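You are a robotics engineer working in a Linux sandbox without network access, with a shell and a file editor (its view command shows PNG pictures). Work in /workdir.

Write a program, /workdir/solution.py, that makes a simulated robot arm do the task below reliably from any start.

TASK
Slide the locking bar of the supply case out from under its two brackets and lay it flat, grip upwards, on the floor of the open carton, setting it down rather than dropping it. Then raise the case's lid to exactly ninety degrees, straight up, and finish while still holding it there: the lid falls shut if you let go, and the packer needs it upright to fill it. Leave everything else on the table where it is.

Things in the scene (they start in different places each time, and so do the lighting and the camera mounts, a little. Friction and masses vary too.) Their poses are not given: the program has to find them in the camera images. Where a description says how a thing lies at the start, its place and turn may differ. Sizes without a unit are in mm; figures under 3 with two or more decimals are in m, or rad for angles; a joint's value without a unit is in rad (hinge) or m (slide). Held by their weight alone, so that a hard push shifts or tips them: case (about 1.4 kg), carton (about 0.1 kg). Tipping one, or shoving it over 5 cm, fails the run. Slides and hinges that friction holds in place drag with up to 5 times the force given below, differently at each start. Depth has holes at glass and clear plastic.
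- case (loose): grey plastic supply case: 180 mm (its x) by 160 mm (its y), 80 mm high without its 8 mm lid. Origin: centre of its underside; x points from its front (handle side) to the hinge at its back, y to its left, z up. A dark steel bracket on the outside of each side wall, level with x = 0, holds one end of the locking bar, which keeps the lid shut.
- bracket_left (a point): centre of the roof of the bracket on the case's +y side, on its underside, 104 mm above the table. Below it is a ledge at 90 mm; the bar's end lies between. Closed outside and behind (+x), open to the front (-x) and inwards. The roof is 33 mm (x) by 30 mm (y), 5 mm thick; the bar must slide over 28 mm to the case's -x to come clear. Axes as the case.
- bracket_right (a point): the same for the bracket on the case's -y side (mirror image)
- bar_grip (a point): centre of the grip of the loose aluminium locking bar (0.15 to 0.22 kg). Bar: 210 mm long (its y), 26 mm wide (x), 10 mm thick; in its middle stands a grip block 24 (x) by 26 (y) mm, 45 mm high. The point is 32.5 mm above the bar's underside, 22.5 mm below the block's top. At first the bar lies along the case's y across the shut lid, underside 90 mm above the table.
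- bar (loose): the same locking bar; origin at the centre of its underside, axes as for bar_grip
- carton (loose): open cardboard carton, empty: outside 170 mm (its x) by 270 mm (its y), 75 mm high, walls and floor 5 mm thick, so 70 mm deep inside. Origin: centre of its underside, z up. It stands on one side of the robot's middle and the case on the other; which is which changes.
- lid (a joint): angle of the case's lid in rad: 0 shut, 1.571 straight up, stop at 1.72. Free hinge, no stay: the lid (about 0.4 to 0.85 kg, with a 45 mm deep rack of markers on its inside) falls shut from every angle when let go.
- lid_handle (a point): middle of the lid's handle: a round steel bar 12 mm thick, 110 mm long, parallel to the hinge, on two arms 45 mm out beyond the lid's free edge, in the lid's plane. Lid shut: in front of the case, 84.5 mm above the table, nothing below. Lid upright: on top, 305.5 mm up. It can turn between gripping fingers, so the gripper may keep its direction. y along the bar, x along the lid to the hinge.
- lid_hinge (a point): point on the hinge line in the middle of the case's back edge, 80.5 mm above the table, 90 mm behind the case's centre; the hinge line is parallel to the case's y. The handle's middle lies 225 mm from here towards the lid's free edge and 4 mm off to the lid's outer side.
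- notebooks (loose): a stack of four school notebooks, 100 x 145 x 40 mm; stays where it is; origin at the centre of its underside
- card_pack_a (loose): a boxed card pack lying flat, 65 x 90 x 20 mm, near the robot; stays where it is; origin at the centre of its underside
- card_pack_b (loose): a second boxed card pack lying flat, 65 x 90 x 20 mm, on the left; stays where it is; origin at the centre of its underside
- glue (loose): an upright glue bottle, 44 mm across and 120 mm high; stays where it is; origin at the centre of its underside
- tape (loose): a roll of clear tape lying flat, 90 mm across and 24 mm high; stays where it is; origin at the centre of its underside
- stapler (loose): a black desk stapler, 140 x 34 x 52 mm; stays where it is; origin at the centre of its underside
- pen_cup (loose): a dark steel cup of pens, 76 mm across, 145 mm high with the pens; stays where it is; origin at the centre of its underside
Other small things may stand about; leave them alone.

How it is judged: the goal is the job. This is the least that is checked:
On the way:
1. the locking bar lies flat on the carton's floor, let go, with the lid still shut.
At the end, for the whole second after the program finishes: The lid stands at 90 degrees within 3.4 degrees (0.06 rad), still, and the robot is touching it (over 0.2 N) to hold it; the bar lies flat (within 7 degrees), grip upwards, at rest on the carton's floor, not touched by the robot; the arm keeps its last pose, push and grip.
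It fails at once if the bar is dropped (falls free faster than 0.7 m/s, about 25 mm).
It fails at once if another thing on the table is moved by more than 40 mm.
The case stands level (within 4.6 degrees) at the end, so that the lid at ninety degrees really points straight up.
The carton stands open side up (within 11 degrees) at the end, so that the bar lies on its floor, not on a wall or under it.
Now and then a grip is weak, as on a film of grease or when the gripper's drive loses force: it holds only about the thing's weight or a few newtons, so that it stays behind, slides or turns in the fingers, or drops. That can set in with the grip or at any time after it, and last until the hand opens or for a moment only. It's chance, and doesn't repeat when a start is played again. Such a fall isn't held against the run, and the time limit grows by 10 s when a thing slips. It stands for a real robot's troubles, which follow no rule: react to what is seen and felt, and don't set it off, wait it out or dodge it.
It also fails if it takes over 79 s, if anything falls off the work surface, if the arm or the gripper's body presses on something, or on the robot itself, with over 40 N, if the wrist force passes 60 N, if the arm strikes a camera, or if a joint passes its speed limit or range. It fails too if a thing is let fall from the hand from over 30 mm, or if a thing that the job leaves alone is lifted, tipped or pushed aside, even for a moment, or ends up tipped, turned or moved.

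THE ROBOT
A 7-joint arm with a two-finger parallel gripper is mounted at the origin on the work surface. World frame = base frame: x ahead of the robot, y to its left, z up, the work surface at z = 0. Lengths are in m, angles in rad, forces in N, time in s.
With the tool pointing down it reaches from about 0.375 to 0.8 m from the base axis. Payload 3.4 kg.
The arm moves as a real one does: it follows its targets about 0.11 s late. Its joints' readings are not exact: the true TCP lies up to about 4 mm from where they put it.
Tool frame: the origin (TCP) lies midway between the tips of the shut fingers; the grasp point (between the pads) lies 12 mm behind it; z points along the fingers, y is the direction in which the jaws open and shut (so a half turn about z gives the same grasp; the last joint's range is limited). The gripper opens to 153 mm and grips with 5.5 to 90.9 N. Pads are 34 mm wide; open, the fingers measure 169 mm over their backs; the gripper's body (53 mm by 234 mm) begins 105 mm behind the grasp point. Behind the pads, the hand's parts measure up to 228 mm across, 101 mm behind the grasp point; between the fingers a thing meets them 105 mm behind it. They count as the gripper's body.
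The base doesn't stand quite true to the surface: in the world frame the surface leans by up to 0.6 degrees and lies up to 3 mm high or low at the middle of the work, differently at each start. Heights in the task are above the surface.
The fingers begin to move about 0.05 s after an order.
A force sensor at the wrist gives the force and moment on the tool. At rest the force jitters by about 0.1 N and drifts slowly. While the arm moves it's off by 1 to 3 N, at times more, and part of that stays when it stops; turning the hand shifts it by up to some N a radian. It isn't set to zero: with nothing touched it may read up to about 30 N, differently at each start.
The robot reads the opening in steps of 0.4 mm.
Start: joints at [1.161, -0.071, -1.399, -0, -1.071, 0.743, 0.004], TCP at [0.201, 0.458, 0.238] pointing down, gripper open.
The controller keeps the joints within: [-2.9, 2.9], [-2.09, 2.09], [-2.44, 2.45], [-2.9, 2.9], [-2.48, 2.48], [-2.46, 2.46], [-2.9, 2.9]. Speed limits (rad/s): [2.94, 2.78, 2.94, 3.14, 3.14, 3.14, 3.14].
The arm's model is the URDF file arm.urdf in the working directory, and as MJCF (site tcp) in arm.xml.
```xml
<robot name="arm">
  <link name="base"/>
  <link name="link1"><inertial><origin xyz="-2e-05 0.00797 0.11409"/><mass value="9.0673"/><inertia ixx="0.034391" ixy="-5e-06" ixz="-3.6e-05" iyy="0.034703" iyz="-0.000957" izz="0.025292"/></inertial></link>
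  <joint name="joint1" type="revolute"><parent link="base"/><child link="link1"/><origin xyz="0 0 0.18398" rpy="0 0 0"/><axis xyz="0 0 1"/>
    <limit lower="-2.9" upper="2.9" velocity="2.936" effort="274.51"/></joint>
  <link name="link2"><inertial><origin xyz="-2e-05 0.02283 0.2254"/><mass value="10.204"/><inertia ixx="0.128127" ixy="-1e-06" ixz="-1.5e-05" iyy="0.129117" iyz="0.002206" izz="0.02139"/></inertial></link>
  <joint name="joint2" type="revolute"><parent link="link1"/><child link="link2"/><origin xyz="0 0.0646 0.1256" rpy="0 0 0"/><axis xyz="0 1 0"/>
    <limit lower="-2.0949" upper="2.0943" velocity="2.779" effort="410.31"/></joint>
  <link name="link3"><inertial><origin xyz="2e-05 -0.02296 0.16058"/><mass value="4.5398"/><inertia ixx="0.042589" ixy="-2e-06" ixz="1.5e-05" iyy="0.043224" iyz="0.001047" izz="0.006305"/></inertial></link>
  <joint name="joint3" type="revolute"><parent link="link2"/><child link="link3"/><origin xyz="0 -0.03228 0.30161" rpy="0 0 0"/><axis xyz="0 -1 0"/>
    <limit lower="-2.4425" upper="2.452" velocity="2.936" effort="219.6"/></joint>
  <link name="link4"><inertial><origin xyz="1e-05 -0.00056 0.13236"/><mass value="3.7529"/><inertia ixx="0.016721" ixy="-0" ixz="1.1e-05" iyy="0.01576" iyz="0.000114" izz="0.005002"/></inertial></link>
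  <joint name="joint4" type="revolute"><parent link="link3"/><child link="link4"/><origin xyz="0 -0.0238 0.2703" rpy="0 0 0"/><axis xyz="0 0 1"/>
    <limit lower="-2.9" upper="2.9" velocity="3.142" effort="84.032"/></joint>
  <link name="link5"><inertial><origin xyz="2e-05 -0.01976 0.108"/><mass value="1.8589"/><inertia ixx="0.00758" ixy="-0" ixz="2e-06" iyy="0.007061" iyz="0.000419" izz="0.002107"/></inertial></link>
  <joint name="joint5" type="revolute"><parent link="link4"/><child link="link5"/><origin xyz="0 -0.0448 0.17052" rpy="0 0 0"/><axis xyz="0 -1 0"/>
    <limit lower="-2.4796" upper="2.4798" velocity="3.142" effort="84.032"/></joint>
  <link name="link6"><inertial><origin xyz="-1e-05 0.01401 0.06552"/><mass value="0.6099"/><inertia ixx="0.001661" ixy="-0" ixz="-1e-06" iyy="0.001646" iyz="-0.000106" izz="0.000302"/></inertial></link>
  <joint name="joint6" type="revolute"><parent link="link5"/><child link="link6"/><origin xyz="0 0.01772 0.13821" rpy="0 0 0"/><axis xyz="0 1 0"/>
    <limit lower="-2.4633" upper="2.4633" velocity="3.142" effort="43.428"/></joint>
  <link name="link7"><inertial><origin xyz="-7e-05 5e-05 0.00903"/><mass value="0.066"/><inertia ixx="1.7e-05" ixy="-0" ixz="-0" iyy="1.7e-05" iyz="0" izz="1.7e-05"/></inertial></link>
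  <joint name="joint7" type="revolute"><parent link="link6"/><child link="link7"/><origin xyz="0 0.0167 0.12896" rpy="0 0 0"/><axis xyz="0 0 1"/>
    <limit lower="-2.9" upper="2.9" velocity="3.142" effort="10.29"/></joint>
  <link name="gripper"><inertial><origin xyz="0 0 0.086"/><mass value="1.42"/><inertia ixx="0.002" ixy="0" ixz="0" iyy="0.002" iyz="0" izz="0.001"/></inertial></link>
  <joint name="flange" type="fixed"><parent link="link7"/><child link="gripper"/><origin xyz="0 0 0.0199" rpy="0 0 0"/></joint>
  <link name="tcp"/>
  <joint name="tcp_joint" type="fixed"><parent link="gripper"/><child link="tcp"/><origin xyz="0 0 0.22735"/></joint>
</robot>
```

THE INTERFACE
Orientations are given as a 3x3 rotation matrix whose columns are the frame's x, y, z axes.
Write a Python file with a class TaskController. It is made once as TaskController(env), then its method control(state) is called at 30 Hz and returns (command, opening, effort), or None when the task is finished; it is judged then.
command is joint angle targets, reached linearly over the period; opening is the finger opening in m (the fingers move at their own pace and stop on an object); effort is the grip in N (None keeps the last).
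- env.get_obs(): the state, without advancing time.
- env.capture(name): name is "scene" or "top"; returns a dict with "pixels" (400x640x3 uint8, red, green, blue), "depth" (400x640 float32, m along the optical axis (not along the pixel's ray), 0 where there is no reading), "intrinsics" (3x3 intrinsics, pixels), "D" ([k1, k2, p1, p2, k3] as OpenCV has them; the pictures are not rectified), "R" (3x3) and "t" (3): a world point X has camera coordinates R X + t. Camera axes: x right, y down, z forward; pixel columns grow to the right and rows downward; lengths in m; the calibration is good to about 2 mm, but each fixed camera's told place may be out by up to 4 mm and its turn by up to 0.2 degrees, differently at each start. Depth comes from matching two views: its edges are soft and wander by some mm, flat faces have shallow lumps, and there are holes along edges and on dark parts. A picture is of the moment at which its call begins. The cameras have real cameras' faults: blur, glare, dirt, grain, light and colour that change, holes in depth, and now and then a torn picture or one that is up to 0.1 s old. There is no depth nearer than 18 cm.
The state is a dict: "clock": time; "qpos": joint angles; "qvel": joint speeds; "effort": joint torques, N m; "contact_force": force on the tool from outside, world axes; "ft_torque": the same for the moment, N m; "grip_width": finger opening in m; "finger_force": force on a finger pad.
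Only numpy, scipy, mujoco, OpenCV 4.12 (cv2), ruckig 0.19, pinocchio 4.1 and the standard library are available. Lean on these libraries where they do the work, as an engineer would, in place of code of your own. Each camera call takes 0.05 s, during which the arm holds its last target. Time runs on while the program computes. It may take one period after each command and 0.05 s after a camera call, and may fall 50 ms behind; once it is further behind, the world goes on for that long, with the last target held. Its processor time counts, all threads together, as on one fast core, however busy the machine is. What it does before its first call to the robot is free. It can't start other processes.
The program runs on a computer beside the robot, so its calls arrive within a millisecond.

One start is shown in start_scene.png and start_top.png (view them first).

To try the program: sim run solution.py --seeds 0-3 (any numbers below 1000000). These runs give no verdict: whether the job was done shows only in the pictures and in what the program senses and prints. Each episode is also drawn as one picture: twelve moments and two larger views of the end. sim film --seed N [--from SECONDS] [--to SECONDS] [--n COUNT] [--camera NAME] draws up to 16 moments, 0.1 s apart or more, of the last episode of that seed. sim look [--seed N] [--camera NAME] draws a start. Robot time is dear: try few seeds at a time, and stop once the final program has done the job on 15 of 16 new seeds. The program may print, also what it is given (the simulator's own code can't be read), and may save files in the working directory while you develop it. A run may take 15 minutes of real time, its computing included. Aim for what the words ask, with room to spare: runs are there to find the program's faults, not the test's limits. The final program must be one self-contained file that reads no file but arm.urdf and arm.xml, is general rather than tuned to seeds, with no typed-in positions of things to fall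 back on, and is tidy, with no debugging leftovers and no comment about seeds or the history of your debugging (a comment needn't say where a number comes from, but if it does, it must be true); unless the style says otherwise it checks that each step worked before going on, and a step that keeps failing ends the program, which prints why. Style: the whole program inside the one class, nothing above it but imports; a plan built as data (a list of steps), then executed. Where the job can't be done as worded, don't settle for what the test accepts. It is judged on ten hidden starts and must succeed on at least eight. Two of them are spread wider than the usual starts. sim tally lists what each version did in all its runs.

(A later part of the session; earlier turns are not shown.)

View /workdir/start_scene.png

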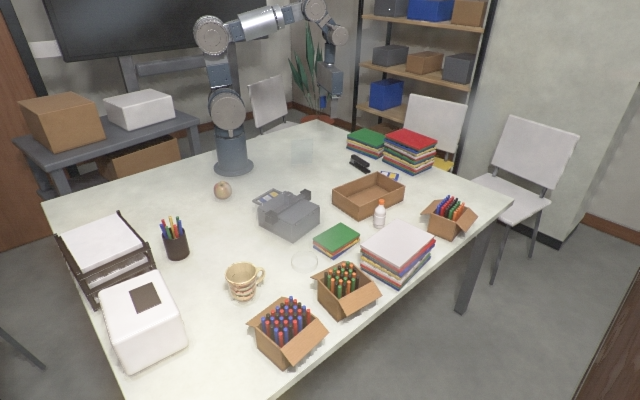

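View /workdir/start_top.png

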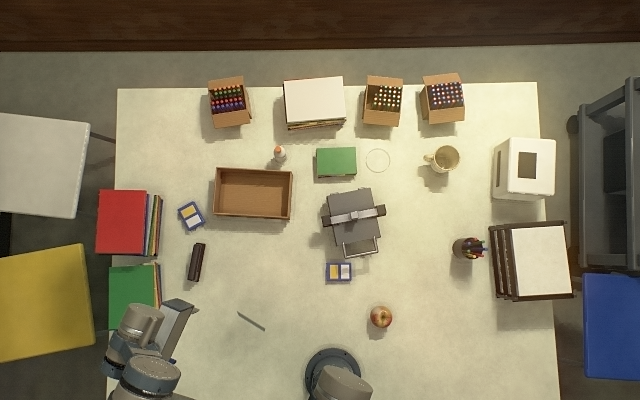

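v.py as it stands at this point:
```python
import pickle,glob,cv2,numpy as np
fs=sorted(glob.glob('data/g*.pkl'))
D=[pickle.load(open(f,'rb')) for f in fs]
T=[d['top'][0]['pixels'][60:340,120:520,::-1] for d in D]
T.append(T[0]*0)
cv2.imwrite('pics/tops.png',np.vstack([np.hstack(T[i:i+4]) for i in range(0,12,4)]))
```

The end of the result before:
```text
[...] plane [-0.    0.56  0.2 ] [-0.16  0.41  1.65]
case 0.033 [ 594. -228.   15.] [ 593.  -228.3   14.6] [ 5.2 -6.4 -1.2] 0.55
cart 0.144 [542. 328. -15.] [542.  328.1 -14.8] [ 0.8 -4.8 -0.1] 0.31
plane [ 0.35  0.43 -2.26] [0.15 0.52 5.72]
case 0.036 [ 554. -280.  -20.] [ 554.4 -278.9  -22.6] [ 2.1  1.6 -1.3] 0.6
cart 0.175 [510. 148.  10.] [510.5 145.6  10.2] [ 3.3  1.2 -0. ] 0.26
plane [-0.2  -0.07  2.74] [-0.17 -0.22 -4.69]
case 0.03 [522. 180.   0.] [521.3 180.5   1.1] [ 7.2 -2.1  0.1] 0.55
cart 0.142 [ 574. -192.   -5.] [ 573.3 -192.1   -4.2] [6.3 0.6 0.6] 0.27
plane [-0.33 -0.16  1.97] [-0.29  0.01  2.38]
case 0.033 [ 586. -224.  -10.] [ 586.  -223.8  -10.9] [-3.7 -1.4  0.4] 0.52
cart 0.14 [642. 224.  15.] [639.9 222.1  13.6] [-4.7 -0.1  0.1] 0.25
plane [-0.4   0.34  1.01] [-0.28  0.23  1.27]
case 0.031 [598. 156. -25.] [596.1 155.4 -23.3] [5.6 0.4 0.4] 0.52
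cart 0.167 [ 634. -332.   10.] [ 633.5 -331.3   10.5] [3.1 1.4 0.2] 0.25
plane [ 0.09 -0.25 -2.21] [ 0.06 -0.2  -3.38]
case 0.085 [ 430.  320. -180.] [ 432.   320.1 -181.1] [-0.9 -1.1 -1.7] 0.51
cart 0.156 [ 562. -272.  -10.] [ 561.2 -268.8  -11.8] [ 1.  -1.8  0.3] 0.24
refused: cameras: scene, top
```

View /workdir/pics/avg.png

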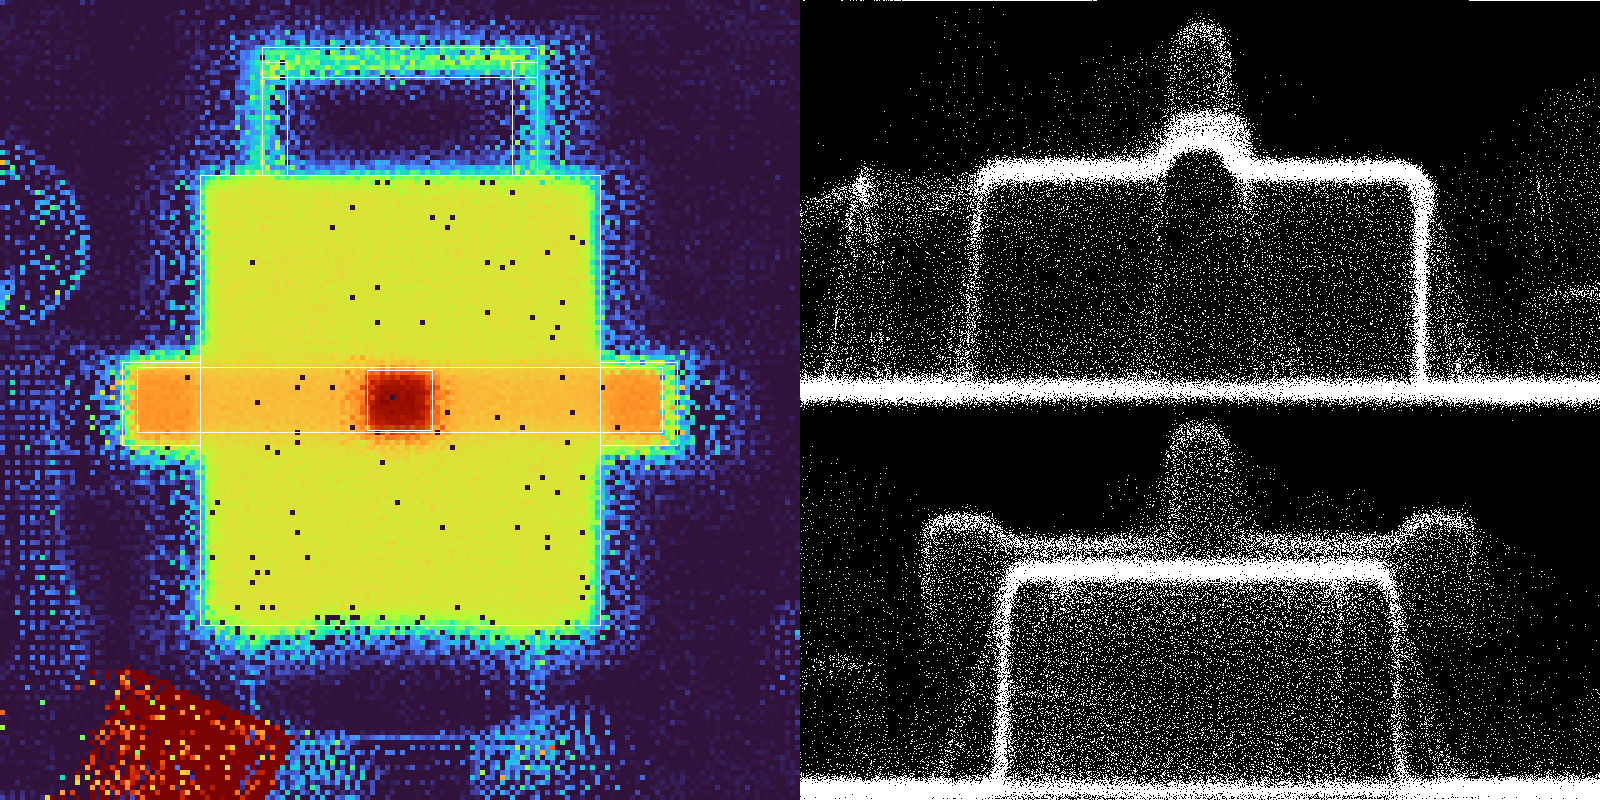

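```bash
cd /workdir; cat > solution.py <<'E'
import cv2
import mujoco
import numpy as np
import ruckig
from scipy.optimize import least_squares
from scipy.spatial.transform import Rotation


class TaskController:
    """Moves the case's locking bar into the carton, then holds the lid upright.

    Things are found by fitting box models to the depth images. Poses are 4x4
    matrices in the table frame, whose plane z = 0 is the work surface. Every step
    of the plan is a generator that yields one robot command per control period.
    """

    class StepFailed(Exception):
        """A step's check did not pass; the message says why."""

    DT = 1 / 30
    MAX_TRIES = 4
    CAMERAS = ("top", "scene")

    # Models: one box (x0, x1, y0, y1, z0, z1) per row, in the thing's own frame.
    CASE = np.array([[-90, 90, -80, 80, 0, 80],
                     [-15, 18, 81, 111, 80, 109],
                     [-15, 18, -111, -81, 80, 109]]) / 1000
    LID = np.array([[-180, 0, -80, 80, 0, 8],  # origin on the hinge
                    [-231, -219, -55, 55, -2, 10],
                    [-225, -180, 47, 57, 0, 8],
                    [-225, -180, -57, -47, 0, 8]]) / 1000
    BAR = np.array([[-13, 13, -105, 105, 0, 10],
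                    [-12, 12, -13, 13, 10, 55]]) / 1000
    CARTON = np.array([[-85, 85, -135, 135, 0, 5],
                       [-85, -80, -135, 135, 0, 75],
                       [80, 85, -135, 135, 0, 75],
                       [-85, 85, -135, -130, 0, 75],
                       [-85, 85, 130, 135, 0, 75]]) / 1000
    HINGE = np.array([0.090, 0, 0.0805])  # in the case's frame
    HANDLE = np.array([-0.225, 0, 0.004])  # in the lid's frame
    HANDLE_WIDTH = 0.012
    BLOCK_WIDTH = 0.024
    LEDGE_HEIGHT = 0.090
    CARTON_FLOOR = 0.005
    UPRIGHT = np.pi / 2

    # Height map of the table.
    CELL = 0.004
    MAP_ORIGIN = np.array([0.05, -0.75])
    MAP_SHAPE = (250, 375)
    TEMPLATE_CELLS = 45  # half the side of a template
    TALLEST_THING = 0.175  # points above this belong to the robot

    # Handling.
    TRAVEL_HEIGHT = 0.24  # of the fingertips, with the hand empty
    CARRY_HEIGHT = 0.165  # of the bar's underside
    TIPS_ON_BAR = 0.020  # fingertips above the bar's underside
    TIPS_ON_HANDLE = 0.018  # fingertips below the handle's middle
    SLIDE_OUT = 0.045
    JAW_GAP = 0.052
    LIGHT_GRIP, HANDLE_GRIP, BAR_GRIP = 5.5, 15.0, 40.0
    FINGERS_DOWN = np.array([[0, 1, 0], [1, 0, 0], [0, 0, -1.0]])  # jaws along x

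    def __init__(self, env):
        self.env = env
        self.model = mujoco.MjModel.from_xml_path("arm.xml")
        self.data = mujoco.MjData(self.model)
        self.state = env.get_obs()
        self.home = np.array(self.state["qpos"])
        self.q = self.home.copy()
        self.opening, self.effort = self.JAW_GAP, self.LIGHT_GRIP
        self.table = np.eye(4)  # the table frame in the world
        self.force_zero = np.zeros(3)
        self.held_width = None  # finger opening expected while something is held
        self.views = {}
        self.case = self.carton = self.bar = None
        self.bar_in_hand = None
        self.handle_in_hand = None

        # (step, step to go back to if it fails)
        self.plan = [
            (self.survey_table, self.survey_table),
            (self.find_bar, self.find_bar),
            (self.grasp_bar, self.find_bar),
            (self.slide_bar_out, self.find_bar),
            (self.carry_bar, self.find_bar),
            (self.set_bar_down, self.find_bar),
            (self.check_bar_in_carton, self.find_bar),
            (self.find_handle, self.find_handle),
            (self.grasp_handle, self.find_handle),
            (self.raise_lid, self.find_handle),
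            (self.check_lid_upright, self.find_handle),
        ]
        self.commands = self.execute()

    def control(self, state):
        self.state = state
        return next(self.commands, None)

    def execute(self):
        steps = [step for step, _ in self.plan]
        failures = [0] * len(steps)
        index = 0
        while index < len(steps):
            step, fallback = self.plan[index]
            try:
                yield from step()
                index += 1
            except self.StepFailed as reason:
                failures[index] += 1
                print(f"{self.state['clock']:.1f} s, {step.__name__}: {reason}")
                if failures[index] == self.MAX_TRIES:
                    print(f"Giving up: {step.__name__} failed {self.MAX_TRIES} times.")
                    return
                yield from self.withdraw()
                index = steps.index(fallback)
        print(f"Done after {self.state['clock']:.1f} s.")

    def require(self, condition, reason):
        if not condition:
            raise self.StepFailed(reason)

    # ------------------------------------------------------------------ steps

    def survey_table(self):
        self.views = {name: self.open_view(name) for name in self.CAMERAS}
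        self.table = self.plane_pose(np.mean([v["plane"] for v in self.views.values()], axis=0))
        top = self.views["top"]
        heights = self.height_map(self.points(top)[top["depth"] > 0])
        shut_case = np.vstack([self.CASE, self.LID + np.repeat(self.HINGE, 2),
                               self.BAR + np.repeat([0, 0, self.LEDGE_HEIGHT], 2)])
        case, case_error = self.search(heights, shut_case, 2 * np.pi)
        carton, carton_error = self.search(heights, self.CARTON, np.pi)
        self.require(case_error < 0.2, "the case is not to be seen")
        self.require(carton_error < 0.45, "the carton is not to be seen")

        # The cameras' mounts err independently: shift both onto their mean.
        centres = []
        for view in self.views.values():
            case = self.fit_on_table([view], lambda pose: [(shut_case, pose)], case)
            carton = self.fit_on_table([view], lambda pose: [(self.CARTON, pose)], carton)
            centres.append((case[:3, 3] + carton[:3, 3]) / 2)
            view["backdrop"] = self.backdrop(view, [(shut_case, case), (self.CARTON, carton)])
        for view, centre in zip(self.views.values(), centres):
            view["origin"] += np.mean(centres, axis=0) - centre
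        self.case, self.carton = case, carton
        yield self.command()

    def find_bar(self):
        if self.bar is not None:
            yield from self.park()
            self.look()
        self.refit_case_and_carton()
        self.bar = self.locate_bar()
        yield self.command()

    def grasp_bar(self):
        self.require(self.bar[2, 2] > 0.75, "the bar lies on its side")
        bar = self.bar
        if self.tilt(bar) < 0.1:
            bar = self.pose(bar[:3, 3], yaw=self.yaw(bar))
        grasp = bar @ self.pose([0, 0, self.TIPS_ON_BAR], self.FINGERS_DOWN)
        grasp = yield from self.approach(grasp)
        yield from self.close_on(self.BLOCK_WIDTH, self.BAR_GRIP)
        self.bar_in_hand = np.linalg.inv(grasp) @ bar

    def slide_bar_out(self):
        bar = np.linalg.inv(self.case) @ self.target() @ self.bar_in_hand
        x, y, z = bar[:3, 3]
        if not (abs(x) < self.SLIDE_OUT and abs(y) < 0.04 and abs(z - self.LEDGE_HEIGHT) < 0.01):
            return
        yield from self.move(self.shifted(self.target(), [0, 0, 0.0015]), 0.02, limit=15)
        goal = self.shifted(self.target(), self.case[:3, 0] * (-self.SLIDE_OUT - x))
        yield from self.move(goal, 0.05, limit=15)
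        yield from self.wait(0.15)

    def carry_bar(self):
        yield from self.move(self.shifted(self.target(), [0, 0, 0.025]), 0.04, limit=10)
        rise = self.CARRY_HEIGHT - (self.target() @ self.bar_in_hand)[2, 3]
        yield from self.move(self.shifted(self.target(), [0, 0, rise]), 0.15, limit=15)
        above = self.shifted(self.carton, [0, 0, self.CARRY_HEIGHT])
        hand = np.linalg.inv(self.bar_in_hand)
        yield from self.travel([above @ self.pose(yaw=turn) @ hand for turn in (0, np.pi)])

    def set_bar_down(self):
        floor = self.shifted(self.target(), [0, 0, self.CARTON_FLOOR - self.CARRY_HEIGHT])
        yield from self.tare()
        yield from self.move(self.shifted(floor, [0, 0, 0.040]), 0.12, limit=8)
        yield from self.tare()
        yield from self.touch_down(floor[2, 3])
        # A light grip lets a bar that hangs askew settle flat.
        self.effort = self.LIGHT_GRIP
        yield from self.wait(0.2)
        yield from self.touch_down(floor[2, 3])
        yield from self.withdraw()

    def check_bar_in_carton(self):
        yield from self.park()
        self.look()
        self.refit_case_and_carton()
        self.bar = self.locate_bar()
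        self.require(self.bar_is_packed(), "the bar does not lie flat on the carton's floor")

    def find_handle(self):
        if self.handle_in_hand is not None:
            yield from self.park()
            self.look()
            self.refit_case_and_carton()
        yield self.command()

    def grasp_handle(self):
        handle = self.HINGE + self.HANDLE
        self.handle_in_hand = np.array([0, 0, -self.TIPS_ON_HANDLE])
        yield from self.approach(self.case @ self.pose(handle + self.handle_in_hand, self.FINGERS_DOWN))
        yield from self.close_on(self.HANDLE_WIDTH, self.HANDLE_GRIP)

    def raise_lid(self):
        yield from self.swing_lid(0, self.UPRIGHT)

    def check_lid_upright(self):
        yield from self.wait(0.3)
        angle = self.measure_lid()
        print("lid", angle)
        yield from self.wait(0.2)

    # --------------------------------------------------------------- handling

    def approach(self, grasp):
        """Brings the open hand to the grasp or to its half turn; returns the one taken."""
        self.opening = self.JAW_GAP
        back = self.pose([0, 0, -0.07])
        options = [grasp, grasp @ self.pose(yaw=np.pi)]
        above = [option @ back for option in options]
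        for pose in above:
            pose[2, 3] = self.TRAVEL_HEIGHT
        grasp = options[(yield from self.travel(above))]
        yield from self.move(grasp @ back, 0.25)
        yield from self.tare()
        yield from self.move(grasp @ self.pose([0, 0, -0.0]), 0.06, limit=8)
        return grasp

    def close_on(self, width, effort):
        """Shuts the jaws gently, giving way sideways so that they centre on the thing."""
        yield from self.tare()
        pose = self.target()
        jaws = pose[:3, 1]
        self.effort = self.LIGHT_GRIP
        for _ in range(round(1.8 / self.DT)):
            self.opening = max(self.opening - 0.03 * self.DT, 0)
            speed = np.clip(0.002 * self.beyond(self.force() @ jaws, 0.4), -0.015, 0.015)
            pose = self.shifted(pose, jaws * speed * self.DT)
            yield from self.servo(pose)
        self.opening, self.effort = 0, effort
        yield from self.wait(0.25)
        found = self.state["grip_width"]
        self.require(abs(found - width) < 0.004, f"the jaws shut to {found * 1000:.0f} mm")
        self.held_width = found

    def touch_down(self, floor_height):
        """Lowers the hand until the bar in it is carried by what lies below."""
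        pose = self.target()
        while self.force()[2] < 4:
            gap = pose[2, 3] - floor_height
            self.require(gap > -0.015, "the bar meets no floor")
            pose = self.shifted(pose, [0, 0, -(0.02 if gap > 0.006 else 0.008) * self.DT])
            yield from self.servo(pose)
        pose[2, 3] = max(pose[2, 3], self.tcp(self.state["qpos"])[2, 3])
        yield from self.servo(pose)

    def swing_lid(self, start, end):
        """Leads the handle round the hinge, giving way to forces across its path."""
        def arm(angle):
            return self.case[:3, :3] @ Rotation.from_euler("y", angle).apply(self.HANDLE)

        origin = self.shifted(self.target(), -arm(start))
        sideways = self.case[:3, 1]
        stretch = drift = 0.0
        for (angle,) in self.profile([start], [end], 0.35, 0.5):
            outwards = arm(angle) / np.linalg.norm(self.HANDLE)
            stretch += 0.001 * self.beyond(self.force() @ outwards, 1.5) * self.DT
            drift += 0.001 * self.beyond(self.force() @ sideways, 1.5) * self.DT
            self.require(np.linalg.norm(self.force()) < 30, "the lid is jammed")
            yield from self.servo(self.shifted(origin, arm(angle) + stretch * outwards + drift * sideways))
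        print("stretch", stretch, drift)

    def withdraw(self):
        """Lets go and lifts the hand clear of everything on the table."""
        self.held_width = None
        self.opening = self.JAW_GAP
        yield from self.wait(0.5)
        pose = self.target()
        if pose[2, 3] < self.TRAVEL_HEIGHT:
            yield from self.move(self.shifted(pose, [0, 0, self.TRAVEL_HEIGHT - pose[2, 3]]), 0.25)

    def park(self):
        """Swings the arm out to the case's side, where it hides nothing from the cameras."""
        bearing = np.sign(self.case[1, 3]) * self.home[0]
        q = self.home.copy()
        q[0], q[6] = bearing, self.q[6]
        yield from self.move_joints(q)
        yield from self.wait(0.15)

    # ----------------------------------------------------------------- motion

    def command(self):
        return self.q.copy(), self.opening, self.effort

    def tick(self):
        yield self.command()
        if self.held_width is not None:
            self.require(self.state["grip_width"] > self.held_width - 0.005, "it slipped out of the fingers")

    def wait(self, seconds):
        for _ in range(round(seconds / self.DT)):
            yield from self.tick()

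    def servo(self, pose):
        q = self.solve(pose, self.q)
        self.require(q is not None and np.abs(q - self.q).max() < 2.2 * self.DT, "the pose is out of reach")
        self.q = q
        yield from self.tick()

    def profile(self, start, end, speed, acceleration):
        """Jerk-limited way from rest to rest, one point per control period."""
        count = len(start)
        given, trajectory = ruckig.InputParameter(count), ruckig.Trajectory(count)
        given.current_position, given.target_position = list(start), list(end)
        given.max_velocity = [speed] * count
        given.max_acceleration = [acceleration] * count
        given.max_jerk = [8 * acceleration] * count
        given.synchronization = ruckig.Synchronization.Phase
        ruckig.Ruckig(count).calculate(given, trajectory)
        ticks = np.arange(1, np.ceil(trajectory.duration / self.DT) + 1)
        return [np.array(trajectory.at_time(min(tick * self.DT, trajectory.duration))[0]) for tick in ticks]

    def move(self, goal, speed, limit=None):
        """Moves the hand in a straight line; stops and fails if the force passes the limit."""
        pose = self.target()
        for point in self.profile(pose[:3, 3], goal[:3, 3], speed, 4 * speed):
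            if limit is not None and np.linalg.norm(self.force()) > limit:
                self.q = np.array(self.state["qpos"])
                raise self.StepFailed("something is in the way")
            yield from self.servo(self.pose(point, goal[:3, :3]))

    def move_joints(self, goal):
        for self.q in self.profile(self.q, goal, 1.4, 2.5):
            yield from self.tick()

    def travel(self, options):
        """Goes to whichever of the poses is nearest in the joints; returns its index."""
        found = []
        for index, pose in enumerate(options):
            for wrist in (-1.5, 1.5):
                seed = self.home.copy()
                seed[0], seed[6] = np.arctan2(pose[1, 3], pose[0, 3]), wrist
                q = self.solve(pose, seed, 80)
                if q is not None and abs(q[6]) < 2.6:
                    found.append((np.linalg.norm(q - self.q), index, q))
        self.require(found, "the pose is out of reach")
        _, index, q = min(found, key=lambda entry: entry[0])
        yield from self.move_joints(q)
        return index

    def tare(self):
        yield from self.wait(0.2)
        readings = []
        for _ in range(3):
            yield from self.tick()
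            readings.append(self.state["contact_force"])
        self.force_zero = np.mean(readings, axis=0)

    def force(self):
        return self.state["contact_force"] - self.force_zero

    # ------------------------------------------------------------- kinematics

    def tcp(self, q):
        self.data.qpos[:] = q
        mujoco.mj_kinematics(self.model, self.data)
        site = self.data.site("tcp")
        return np.linalg.inv(self.table) @ self.pose(site.xpos, site.xmat.reshape(3, 3))

    def target(self):
        return self.tcp(self.q)

    def solve(self, pose, seed, iterations=6):
        """Inverse kinematics that stays close to the start posture; None if out of reach."""
        q = seed.copy()
        low, high = self.model.jnt_range.T
        jacobian = np.zeros((6, 7))
        stiffness = np.array([0, 0.3, 0.3, 3, 1, 0.3, 0])
        for left in range(iterations, -1, -1):
            now = self.tcp(q)
            turn = Rotation.from_matrix(pose[:3, :3] @ now[:3, :3].T).as_rotvec()
            error = (np.array([pose[:3, 3] - now[:3, 3], turn]) @ self.table[:3, :3].T).ravel()
            if left == 0:
                return q if np.linalg.norm(error) < 0.001 else None
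            mujoco.mj_comPos(self.model, self.data)
            mujoco.mj_jacSite(self.model, self.data, jacobian[:3], jacobian[3:], self.model.site("tcp").id)
            inverse = jacobian.T @ np.linalg.inv(jacobian @ jacobian.T + 1e-5 * np.eye(6))
            step = inverse @ error
            if iterations > 6 and left > 3:
                step += (np.eye(7) - inverse @ jacobian) @ (0.2 * stiffness * (self.home - q))
            q = np.clip(q + step * min(1, 0.3 / (np.abs(step).max() + 1e-9)), low + 0.05, high - 0.05)

    @staticmethod
    def pose(position=(0, 0, 0), rotation=np.eye(3), yaw=0.0):
        cos, sin = np.cos(yaw), np.sin(yaw)
        matrix = np.eye(4)
        matrix[:3, :3] = np.array([[cos, -sin, 0], [sin, cos, 0], [0, 0, 1]]) @ rotation
        matrix[:3, 3] = position
        return matrix

    @staticmethod
    def shifted(pose, offset):
        moved = pose.copy()
        moved[:3, 3] += offset
        return moved

    @staticmethod
    def yaw(pose):
        return np.arctan2(-pose[0, 1], pose[1, 1])

    @staticmethod
    def tilt(pose):
        return np.arccos(np.clip(pose[2, 2], -1, 1))

    @staticmethod
    def beyond(value, dead_band):
        return value - np.clip(value, -dead_band, dead_band)

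    # ------------------------------------------------------------- perception

    def capture_depth(self, name, count=5):
        """Depth merged over several pictures, ignoring holes and torn frames."""
        frames = [self.env.capture(name) for _ in range(count)]
        stack = np.sort([frame["depth"] for frame in frames], axis=0)
        valid = (stack > 0).sum(axis=0)
        median = np.take_along_axis(stack, (count - 1 - valid // 2).clip(0)[None], axis=0)
        agree = (stack > 0) & (np.abs(stack - median) < 0.02)
        return (stack * agree).sum(axis=0) / np.maximum(agree.sum(axis=0), 1), frames[0]

    def look(self):
        for name, view in self.views.items():
            view["depth"], _ = self.capture_depth(name)

    def open_view(self, name):
        """A camera's depth, with its origin and pixel rays in the table frame."""
        depth, frame = self.capture_depth(name)
        rows, columns = np.indices(depth.shape, dtype=np.float32)
        pixels = np.dstack([columns, rows]).reshape(-1, 1, 2)
        flat = cv2.undistortPoints(pixels, frame["intrinsics"], frame["D"]).reshape(*depth.shape, 2)
        rays = np.dstack([flat, np.ones(depth.shape)]) @ frame["R"]
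        origin = -frame["t"] @ frame["R"]

        points = (origin + rays * depth[..., None])[depth > 0][::3]
        x, y, z = points.T
        points = points[(x > 0.15) & (x < 0.85) & (np.abs(y) < 0.5) & (np.abs(z) < 0.03)]
        self.require(len(points) > 500, f"the {name} camera does not see the table")
        design = np.c_[points[:, :2], np.ones(len(points))]
        inliers = np.ones(len(points), bool)
        for tolerance in (0.012, 0.006, 0.004, 0.004):
            plane = np.linalg.lstsq(design[inliers], points[inliers, 2], rcond=None)[0]
            inliers = np.abs(design @ plane - points[:, 2]) < tolerance
        table = self.plane_pose(plane)
        return {"depth": depth, "plane": plane, "rays": rays @ table[:3, :3],
                "origin": (origin - table[:3, 3]) @ table[:3, :3]}

    def plane_pose(self, plane):
        """Frame of the plane z = a x + b y + c."""
        a, b, c = plane
        return self.pose([0, 0, c], Rotation.from_rotvec([b, -a, 0]).as_matrix())

    @staticmethod
    def points(view):
        return view["origin"] + view["rays"] * view["depth"][..., None]

    @staticmethod
    def table_depth(origin, rays):
        return origin[2] / np.maximum(-rays[..., 2], 0.01)

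    def height_map(self, points):
        points = points[points[:, 2] < self.TALLEST_THING]
        cells = np.round((points[:, :2] - self.MAP_ORIGIN) / self.CELL).astype(int)
        inside = ((cells >= 0) & (cells < self.MAP_SHAPE)).all(axis=1)
        heights = np.zeros(self.MAP_SHAPE, np.float32)
        np.maximum.at(heights, tuple(cells[inside].T), points[inside, 2])
        return cv2.GaussianBlur(heights, (0, 0), 1)

    def search(self, heights, boxes, turn):
        """Rough pose of a model in a height map, and the mismatch there (0 is perfect)."""
        half = self.TEMPLATE_CELLS
        grid = np.moveaxis(np.mgrid[-half:half + 1, -half:half + 1], 0, -1) * self.CELL
        found = []
        for yaw in np.arange(-turn / 2, turn / 2, np.radians(6)):
            local = (grid @ self.pose(yaw=yaw)[:2, :2])[:, :, None]
            outside = np.maximum(boxes[:, [0, 2]] - local, local - boxes[:, [1, 3]]).max(axis=-1)
            template = ((outside < self.CELL / 2) * boxes[:, 5]).max(axis=-1).astype(np.float32)
            template = cv2.GaussianBlur(template, (0, 0), 1)
            mask = (outside.min(axis=-1) < 3 * self.CELL).astype(np.float32)
            errors = cv2.matchTemplate(heights, template, cv2.TM_SQDIFF, mask=mask)
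            cell = np.unravel_index(errors.argmin(), errors.shape)
            found.append((errors[cell] / (template ** 2).sum(), yaw, cell))
        error, yaw, cell = min(found)
        return self.pose([*(self.MAP_ORIGIN + (np.array(cell) + half) * self.CELL), 0], yaw=yaw), error

    @staticmethod
    def render(origin, rays, things, behind):
        """Depth at which the rays meet the (boxes, pose) things, or else what is behind them."""
        depth = behind.astype(np.float32).ravel()
        for boxes, pose in things:
            start = (origin - pose[:3, 3]) @ pose[:3, :3]
            inverse = (1 / (pose[:3, :3].T @ rays.reshape(-1, 3).T + 1e-12)).astype(np.float32)
            for faces in (boxes.reshape(-1, 3, 2) - start[:, None]).astype(np.float32):
                first, second = faces[:, :1] * inverse, faces[:, 1:] * inverse
                enter = np.minimum(first, second).max(axis=0)
                leave = np.maximum(first, second).min(axis=0)
                depth = np.where(enter < leave, np.minimum(depth, enter), depth)
        return depth.reshape(behind.shape)

    def backdrop(self, view, things):
        """The view's depth with the given things replaced by bare table."""
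        table = self.table_depth(view["origin"], view["rays"])
        covered = self.render(view["origin"], view["rays"], things, table) < table - 0.001
        covered = cv2.dilate(covered.astype(np.uint8), np.ones((5, 5))) > 0
        return np.where(covered | (view["depth"] == 0), table, view["depth"])

    def fit(self, views, things_at, guess, steps, behind=None):
        """Parameters for which things_at(parameters) best explains the depth, and the cost.

        steps holds a small change of each parameter that shows in the image.
        """
        corners = np.vstack([boxes[:, [i, j, k]] @ pose[:3, :3].T + pose[:3, 3]
                             for boxes, pose in things_at(np.array(guess))
                             for i in (0, 1) for j in (2, 3) for k in (4, 5)])
        patches = []
        for index, view in enumerate(views):
            window = self.window(view, corners)
            rays = cv2.resize(view["rays"][window], None, fx=2, fy=2)
            if behind is None:
                rest = self.table_depth(view["origin"], rays)
            else:
                rest = cv2.resize(behind[index][window], None, fx=2, fy=2)
            depth = view["depth"][window]
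            patches.append((view["origin"], rays, rest, depth))

        def residuals(parameters):
            things = things_at(parameters)
            parts = []
            for origin, rays, rest, depth in patches:
                image = cv2.resize(self.render(origin, rays, things, rest), depth.shape[::-1],
                                   interpolation=cv2.INTER_AREA)
                parts.append((cv2.GaussianBlur(image, (0, 0), 0.8) - depth)[depth > 0])
            return np.concatenate(parts).astype(float)

        def jacobian(parameters):
            return np.transpose([(residuals(parameters + step) - residuals(parameters - step)) / (2 * step.sum())
                                 for step in np.diag(steps)])

        result = least_squares(residuals, guess, jacobian, loss="soft_l1", f_scale=0.008,
                               x_scale=steps, max_nfev=7, ftol=1e-3)
        return result.x, result.fun

    @staticmethod
    def window(view, points, margin=7):
        """Image region that holds the given points."""
        rays = view["rays"][::4, ::4]
        directions = rays.reshape(-1, 3) / np.linalg.norm(rays, axis=-1).reshape(-1, 1)
        nearest = ((points - view["origin"]) @ directions.T).argmax(axis=1)
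        return tuple(slice(max(4 * axis.min() - margin, 0), 4 * axis.max() + margin)
                     for axis in np.unravel_index(nearest, rays.shape[:2]))

    def fit_on_table(self, views, things_at, pose):
        def place(parameters):
            return self.pose([*parameters[:2], 0], yaw=parameters[2])

        guess = [*pose[:2, 3], self.yaw(pose)]
        return place(self.fit(views, lambda p: things_at(place(p)), guess, [0.0015, 0.0015, 0.015])[0])

    def case_parts(self, case, lid_angle=0.0):
        lid = case @ self.pose(self.HINGE, Rotation.from_euler("y", lid_angle).as_matrix())
        return [(self.CASE, case), (self.LID, lid)]

    def refit_case_and_carton(self):
        top = [self.views["top"]]
        self.case = self.fit_on_table(top, self.case_parts, self.case)
        self.carton = self.fit_on_table(top, lambda pose: [(self.CARTON, pose)], self.carton)

    def locate_bar(self):
        """Pose of the bar, wherever it lies: it is what stands out from the known scene."""
        view = self.views["top"]
        known = self.render(view["origin"], view["rays"],
                            self.case_parts(self.case) + [(self.CARTON, self.carton)], view["backdrop"])
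        points = self.points(view)
        new = (view["depth"] > 0) & (view["depth"] < cv2.erode(known, np.ones((3, 3))) - 0.006)
        robot = (view["depth"] > 0) & (points[..., 2] > self.TALLEST_THING)
        new &= cv2.dilate(robot.astype(np.uint8), np.ones((9, 9))) == 0
        new = cv2.morphologyEx(new.astype(np.uint8), cv2.MORPH_OPEN, np.ones((2, 2)))
        count, labels = cv2.connectedComponents(cv2.dilate(new, np.ones((7, 7))))
        sizes = np.bincount(labels[new > 0], minlength=count)
        self.require(sizes.max() > 80, "the bar is not to be seen")
        points = points[(labels == sizes.argmax()) & (new > 0)]

        centre = points.mean(axis=0)
        along = np.linalg.svd(points - centre, full_matrices=False)[2][0]
        across = np.cross(along, [0, 0, 1])
        across /= np.linalg.norm(across)
        level = Rotation.from_matrix(np.column_stack([across, along, np.cross(across, along)]))
        fits = []
        for roll, lift in ((0, 0), (np.pi / 2, 0), (-np.pi / 2, 0)):
            rotation = level * Rotation.from_euler("y", roll)
            start = centre - rotation.apply([0, 0, 0.015]) - [0, 0, 0.01 * abs(np.sin(roll))]

            def place(parameters, rotation=rotation):
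                return self.pose(parameters[:3], (rotation * Rotation.from_rotvec(parameters[3:])).as_matrix())

            best, errors = self.fit([view], lambda p: [(self.BAR, place(p))], [*start, 0, 0, 0],
                                    [0.0015, 0.0015, 0.0015, 0.015, 0.06, 0.015], [known])
            bar = place(best)
            seen = self.render(view["origin"], view["rays"], [(self.BAR, bar)], known)
            changed = (seen < known) & (view["depth"] > 0)
            gain = (np.abs(known - view["depth"]) - np.abs(seen - view["depth"]))[changed].sum()
            fits.append((gain, bar))
        print("bar", [round(g, 2) for g, _ in fits], sizes.max())
        return max(fits, key=lambda entry: entry[0])[1]

    def bar_is_packed(self):
        bar = np.linalg.inv(self.carton) @ self.bar
        print("packed", bar[:3, 3], self.tilt(bar))
        return (self.tilt(bar) < 0.2 and abs(bar[2, 3] - self.CARTON_FLOOR) < 0.007
                and abs(bar[0, 3]) < 0.08 and abs(bar[1, 3]) < 0.13)

    def measure_lid(self):
        view = self.views["scene"]
        view["depth"], _ = self.capture_depth("scene")

        def things_at(parameters):
            return self.case_parts(self.case @ self.pose([parameters[0], 0, 0]), parameters[1])

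        return self.fit([view], things_at, [0, self.UPRIGHT], [0.0015, 0.01])[0]
E
cat > off.py <<'E'
import pickle,glob,numpy as np,time,sys
from solution import TaskController as T
np.set_printoptions(precision=4,suppress=True)
class Env:
    def __init__(s,d): s.d=d;s.i=0
    def get_obs(s): return s.d['st']
    def capture(s,n): s.i+=1; return s.d[n][s.i%5]
if __name__=='__main__':
  for f in sorted(glob.glob('data/g*.pkl')):
    c=T(Env(pickle.load(open(f,'rb'))));t=time.process_time();list(c.survey_table());t1=time.process_time();list(c.find_bar());t2=time.process_time()
    b=np.linalg.inv(c.case)@c.bar
    print(c.case[:2,3],round(np.degrees(c.yaw(c.case)),1),c.carton[:2,3],b[:3,3],b[:3,2],round(np.degrees(c.yaw(b)),1),round(t1-t,2),round(t2-t1,2))
E
python3 off.py; OPENBLAS_NUM_THREADS=1 OMP_NUM_THREADS=1 python3 off.py | tail -2
```

```text
bar [np.float64(5.18), np.float64(2.63), np.float64(2.89)] 344
[0.4939 0.2651] -24.5 [ 0.5285 -0.2449] [ 0.0012 -0.001   0.0893] [-0.0145  0.0029  0.9999] -176.2 2.87 1.58
bar [np.float64(5.5), np.float64(2.96), np.float64(2.42)] 356
[0.5781 0.1777] 2.7 [ 0.6349 -0.2026] [-0.0007 -0.0015  0.0897] [0.0347 0.0104 0.9993] 175.9 2.57 1.02
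bar [np.float64(4.27), np.float64(2.36), np.float64(3.13)] 289
[0.5808 0.26  ] -9.4 [ 0.583  -0.2802] [-0.0067  0.0011  0.0867] [ 0.1686 -0.0036  0.9857] 178.9 2.82 1.31
bar [np.float64(5.41), np.float64(3.23), np.float64(3.23)] 359
[ 0.4576 -0.2987] 18.0 [0.6328 0.3294] [ 0.0006 -0.0004  0.0903] [0.0148 0.0068 0.9999] 1.8 2.77 1.6
bar [np.float64(5.25), np.float64(2.33), np.float64(2.55)] 317
[0.6101 0.1561] -30.2 [ 0.4953 -0.2469] [-0.0047 -0.0026  0.0887] [0.1143 0.0189 0.9933] 179.3 2.52 1.59
bar [np.float64(5.0), np.float64(2.85), np.float64(3.0)] 342
[ 0.5945 -0.2311] 14.7 [0.5435 0.3254] [ 0.003  -0.0005  0.0897] [-0.0828  0.0119  0.9965] -4.4 2.87 2.0
bar [np.float64(5.68), np.float64(2.4), np.float64(2.95)] 376
[ 0.5559 -0.2782] -22.7 [0.5119 0.1462] [0.0013 0.0006 0.0884] [-0.0027 -0.0172  0.9998] 175.0 2.91 1.61
bar [np.float64(4.92), np.float64(2.73), np.float64(2.92)] 335
[0.5245 0.1799] 1.4 [ 0.5766 -0.1925] [-0.005  -0.      0.0893] [ 0.1494 -0.0027  0.9888] -179.8 2.76 1.26
bar [np.float64(5.5), np.float64(2.28), np.float64(2.85)] 324
[ 0.5839 -0.2242] -10.8 [0.6378 0.2218] [-0.0023 -0.0003  0.0889] [ 0.023  -0.0082  0.9997] 176.7 2.82 1.54
bar [np.float64(5.27), np.float64(2.64), np.float64(2.99)] 355
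[0.5982 0.1558] -23.4 [ 0.6357 -0.331 ] [-0.0016 -0.0007  0.0894] [0.0527 0.0102 0.9986] 176.9 2.85 1.61
bar [np.float64(4.94), np.float64(2.14), np.float64(3.39)] 369
[0.4321 0.3193] -1.4 [ 0.5616 -0.2695] [-0.004   0.0002  0.0889] [ 0.0409 -0.0058  0.9991] 0.4 2.77 1.83
bar [np.float64(4.94), np.float64(2.14), np.float64(3.39)] 369
[0.4321 0.3193] -1.4 [ 0.5616 -0.2695] [-0.004   0.0002  0.0889] [ 0.0409 -0.0058  0.9991] 0.4 1.77 0.3
```

```bash
cd /workdir; export OPENBLAS_NUM_THREADS=1; cat > dbg.py <<'E'
from off import *
import cv2
rows=[]
for f in sorted(glob.glob('data/g*.pkl'))[:6]:
    c=T(Env(pickle.load(open(f,'rb'))));list(c.survey_table());list(c.find_bar())
    v=c.views['top'];w=c.window(v,c.case[None,:3,3]+[0,0,.09],45)
    kn=c.render(v['origin'],v['rays'],c.case_parts(c.case),v['backdrop'])
    s=c.render(v['origin'],v['rays'],[(c.BAR,c.bar)],kn)
    rows.append(np.vstack([cv2.applyColorMap(np.clip(128+(a-b)[w][:88,:88]*5000,0,255).astype('u1'),cv2.COLORMAP_TURBO) for a,b in((kn,v['depth']),(kn,s),(cv2.GaussianBlur(s,(0,0),.8),v['depth']))]))
cv2.imwrite('pics/d.png',cv2.resize(np.hstack(rows),None,fx=3.5,fy=3.5,interpolation=0))
E
python3 dbg.py
```

View /workdir/pics/d.png

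```text
bar [np.float64(5.18), np.float64(2.63), np.float64(2.89)] 344
bar [np.float64(5.5), np.float64(2.96), np.float64(2.42)] 356
bar [np.float64(4.27), np.float64(2.36), np.float64(3.13)] 289
bar [np.float64(5.41), np.float64(3.23), np.float64(3.23)] 359
bar [np.float64(5.25), np.float64(2.33), np.float64(2.55)] 317
bar [np.float64(5.0), np.float64(2.85), np.float64(3.0)] 342
```

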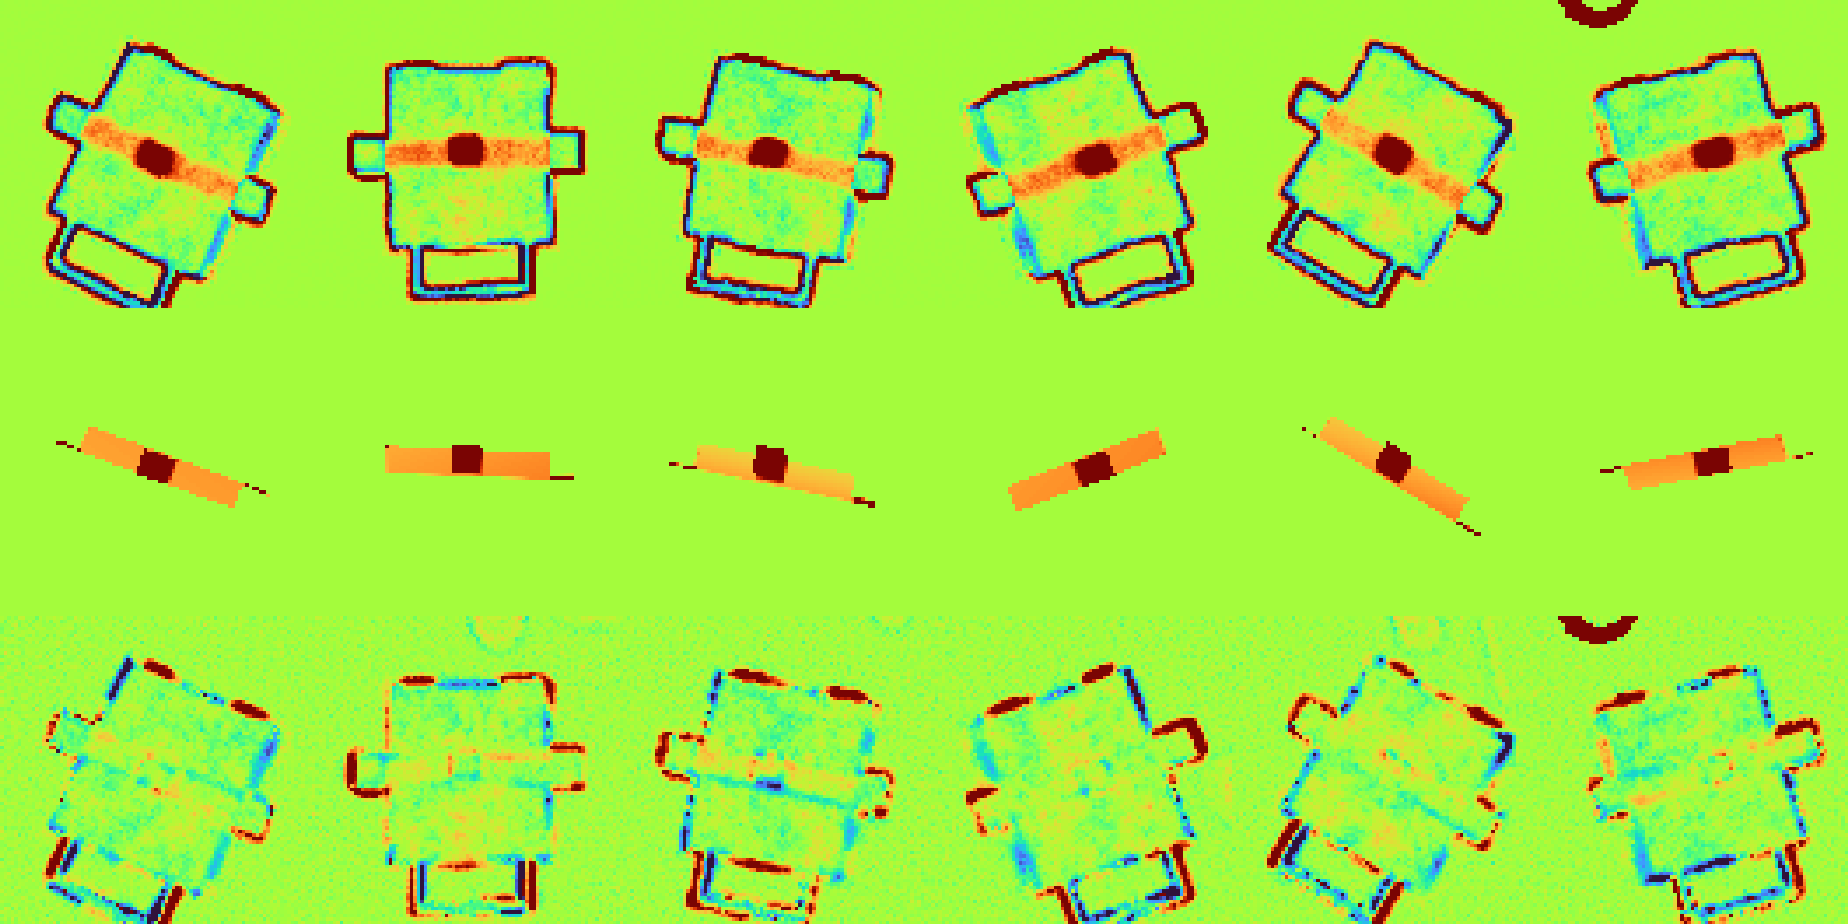

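```bash
cd /workdir; export OPENBLAS_NUM_THREADS=1; cat > dims.py <<'E'
from off import *
import cv2
from scipy.optimize import least_squares
def boxes(p):
    b0,b1,by,bz,k0,k1,kx,kz,a0,a1,hy=p
    return np.array([[-90,90,-80,80,0,88],[b0,b1,81,by,bz,109],[b0,b1,-by,-81,bz,109],[85,kx,k0,k1,75,kz],[85,kx,-k1,-k0,75,kz],[-141,-129,-hy,hy,79,90],[-135,-90,a0,a1,80.5,88.5],[-135,-90,-a1,-a0,80.5,88.5],[-13,13,-105,105,90,100],[-12,12,-13,13,100,145]])/1e3
p=np.array([-16,20,113,75,30,65,96,86,50,58,58.])
cs=[]
for f in sorted(glob.glob('data/g*.pkl')):
    c=T(Env(pickle.load(open(f,'rb'))));list(c.survey_table());cs.append(c)
for it in range(2):
  P=[]
  for c in cs:
    for v in c.views.values():
        pose=c.fit_on_table([v],lambda q:[(boxes(p),q)],c.case);w=c.window(v,pose[None,:3,3]+[0,0,.07],48 if v is c.views['top'] else 38)
        r=cv2.resize(v['rays'][w],None,fx=2,fy=2);P.append((v['origin'],r,pose,v['depth'][w]))
  def res(p,sg=.8):
    return np.concatenate([(cv2.GaussianBlur(cv2.resize(T.render(o,r,[(boxes(p),q)],T.table_depth(o,r)),d.shape[::-1],interpolation=cv2.INTER_AREA),(0,0),sg)-d)[d>0] for o,r,q,d in P]).astype(float)
  s=least_squares(res,p,lambda p:np.transpose([(res(p+e)-res(p-e))/2 for e in np.eye(len(p))]),loss='soft_l1',f_scale=.008,max_nfev=8);p=s.x;print(p.round(1),s.cost)
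for sg in(.3,.6,.8,1,1.3): print(sg,np.abs(res(p,sg)).mean())
E
python3 dims.py
```

```text
[-15.9  19.8 112.1  70.6  34.4  64.6  96.5  82.5  49.7  60.5  57.4] 6.705849907425647
[-15.9  19.8 112.1  70.6  34.4  64.6  96.5  82.5  49.7  60.5  57.4] 6.677854853637076
0.3 0.008562455059128388
0.6 0.00779297435696808
0.8 0.007614553781077511
1 0.007631437997744062
1.3 0.007993571556778637
```

```bash
cd /workdir; export OPENBLAS_NUM_THREADS=1; python3 - <<'E'
s=open('solution.py').read()
def rep(a,b):
    global s
    assert s.count(a)==1,a
    s=s.replace(a,b)
rep('''                     [-15, 18, 81, 111, 80, 109],
                     [-15, 18, -111, -81, 80, 109]]) / 1000''','''                     [-16, 20, 81, 112, 71, 109],  # brackets
                     [-16, 20, -112, -81, 71, 109],
                     [85, 96, 35, 65, 75, 83],  # hinge knuckles
                     [85, 96, -65, -35, 75, 83]]) / 1000''')
rep('''[-231, -219, -55, 55, -2, 10],
                    [-225, -180, 47, 57, 0, 8],
                    [-225, -180, -57, -47, 0, 8]''','''[-231, -219, -57, 57, -2, 10],  # handle and its arms
                    [-225, -180, 50, 60, 0, 8],
                    [-225, -180, -60, -50, 0, 8]''')
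rep('''        for roll, lift in ((0, 0), (np.pi / 2, 0), (-np.pi / 2, 0)):
            rotation = level * Rotation.from_euler("y", roll)
            start = centre - rotation.apply([0, 0, 0.015]) - [0, 0, 0.01 * abs(np.sin(roll))]

            def place(parameters, rotation=rotation):
                return self.pose(parameters[:3], (rotation * Rotation.from_rotvec(parameters[3:])).as_matrix())

            best, errors = self.fit([view], lambda p: [(self.BAR, place(p))], [*start, 0, 0, 0],
                                    [0.0015, 0.0015, 0.0015, 0.015, 0.06, 0.015], [known])
''','''        for roll in (0, np.pi / 2, -np.pi / 2):
            def place(parameters, roll=roll):
                rotation = Rotation.from_euler("ZXY", [*parameters[3:], roll])
                return self.pose(parameters[:3] - rotation.apply([0, 0, 0.016]), rotation.as_matrix())

            best, errors = self.fit([view], lambda p: [(self.BAR, place(p))], [*centre, heading, slope],
                                    [0.0015, 0.0015, 0.0015, 0.015, 0.015], [known])
''')
rep('''        across = np.cross(along, [0, 0, 1])
        across /= np.linalg.norm(across)
        level = Rotation.from_matrix(np.column_stack([across, along, np.cross(across, along)]))
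''','''        heading, slope = np.arctan2(-along[0], along[1]), np.arcsin(along[2])
''')
rep('''CELL = 0.004
    MAP_ORIGIN = np.array([0.05, -0.75])
    MAP_SHAPE = (250, 375)
    TEMPLATE_CELLS = 45''','''CELL = 0.005
    MAP_ORIGIN = np.array([0.05, -0.75])
    MAP_SHAPE = (200, 300)
    TEMPLATE_CELLS = 36''')
rep('''        self.require(case_error <''','''        print("search", case_error, carton_error)
        self.require(case_error <''')
open('solution.py','w').write(s)
E
python3 off.py
```

```text
search 0.0136095695 0.12828657
bar [np.float64(5.21), np.float64(0.94), np.float64(0.83)] 344
[0.4935 0.2654] -24.5 [ 0.5286 -0.2448] [ 0.0009 -0.001   0.0895] [ 0.     -0.0028  1.    ] -179.9 1.15 0.27
search 0.027510587 0.13370629
bar [np.float64(5.06), np.float64(1.26), np.float64(1.31)] 358
[0.5778 0.1776] 2.8 [ 0.6349 -0.2024] [ 0.0003 -0.002   0.0898] [0.0018 0.023  0.9997] 175.4 1.18 0.27
search 0.02109182 0.10019278
bar [np.float64(4.29), np.float64(1.01), np.float64(1.3)] 294
[0.5805 0.2604] -9.5 [ 0.583  -0.2803] [ 0.0004 -0.0001  0.0873] [0.0016 0.0184 0.9998] 175.2 1.06 0.35
search 0.018649014 0.1572763
bar [np.float64(5.41), np.float64(0.17), np.float64(1.18)] 354
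[ 0.4576 -0.2989] 17.8 [0.6327 0.3298] [0.0012 0.0005 0.0901] [ 0.     -0.0017  1.    ] 1.4 1.32 0.39
search 0.014709594 0.11108625
bar [np.float64(4.96), np.float64(0.76), np.float64(0.9)] 317
[0.6098 0.1565] -30.2 [ 0.4953 -0.247 ] [ 0.0002 -0.0029  0.0894] [0.0001 0.0221 0.9998] 179.8 1.27 0.39
search 0.031424917 0.16999415
bar [np.float64(5.16), np.float64(1.1), np.float64(0.92)] 343
[ 0.5943 -0.2313] 14.7 [0.5434 0.3255] [ 0.0001 -0.001   0.0897] [-0.0001  0.019   0.9998] 0.4 1.32 0.36
search 0.01723261 0.15590201
bar [np.float64(5.44), np.float64(0.97), np.float64(1.42)] 376
[ 0.5553 -0.2781] -22.6 [0.5119 0.1462] [ 0.0013 -0.0001  0.089 ] [0.     0.0012 1.    ] 178.9 1.41 0.35
search 0.016698463 0.121019624
bar [np.float64(5.03), np.float64(0.97), np.float64(1.09)] 335
[0.5238 0.1802] 1.4 [ 0.5765 -0.1922] [0.0018 0.001  0.0898] [ 0.0002 -0.0293  0.9996] -179.6 1.35 0.34
search 0.018701658 0.11737416
bar [np.float64(5.23), np.float64(0.81), np.float64(1.04)] 326
[ 0.5836 -0.2241] -10.9 [0.6378 0.2221] [-0.0009  0.0004  0.0894] [ 0.0001 -0.0115  0.9999] -179.4 1.34 0.35
search 0.016668102 0.14129746
bar [np.float64(5.04), np.float64(0.86), np.float64(0.99)] 350
[0.5979 0.1566] -23.6 [ 0.6357 -0.3307] [ 0.0011 -0.0009  0.0903] [-0.0001  0.0118  0.9999] -179.4 1.36 0.34
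search 0.023599602 0.10929947
bar [np.float64(4.89), np.float64(0.71), np.float64(0.91)] 368
[0.4318 0.32  ] -1.5 [ 0.5617 -0.2696] [-0.0015 -0.0001  0.0895] [-0.      0.0004  1.    ] 1.9 1.29 0.33
```

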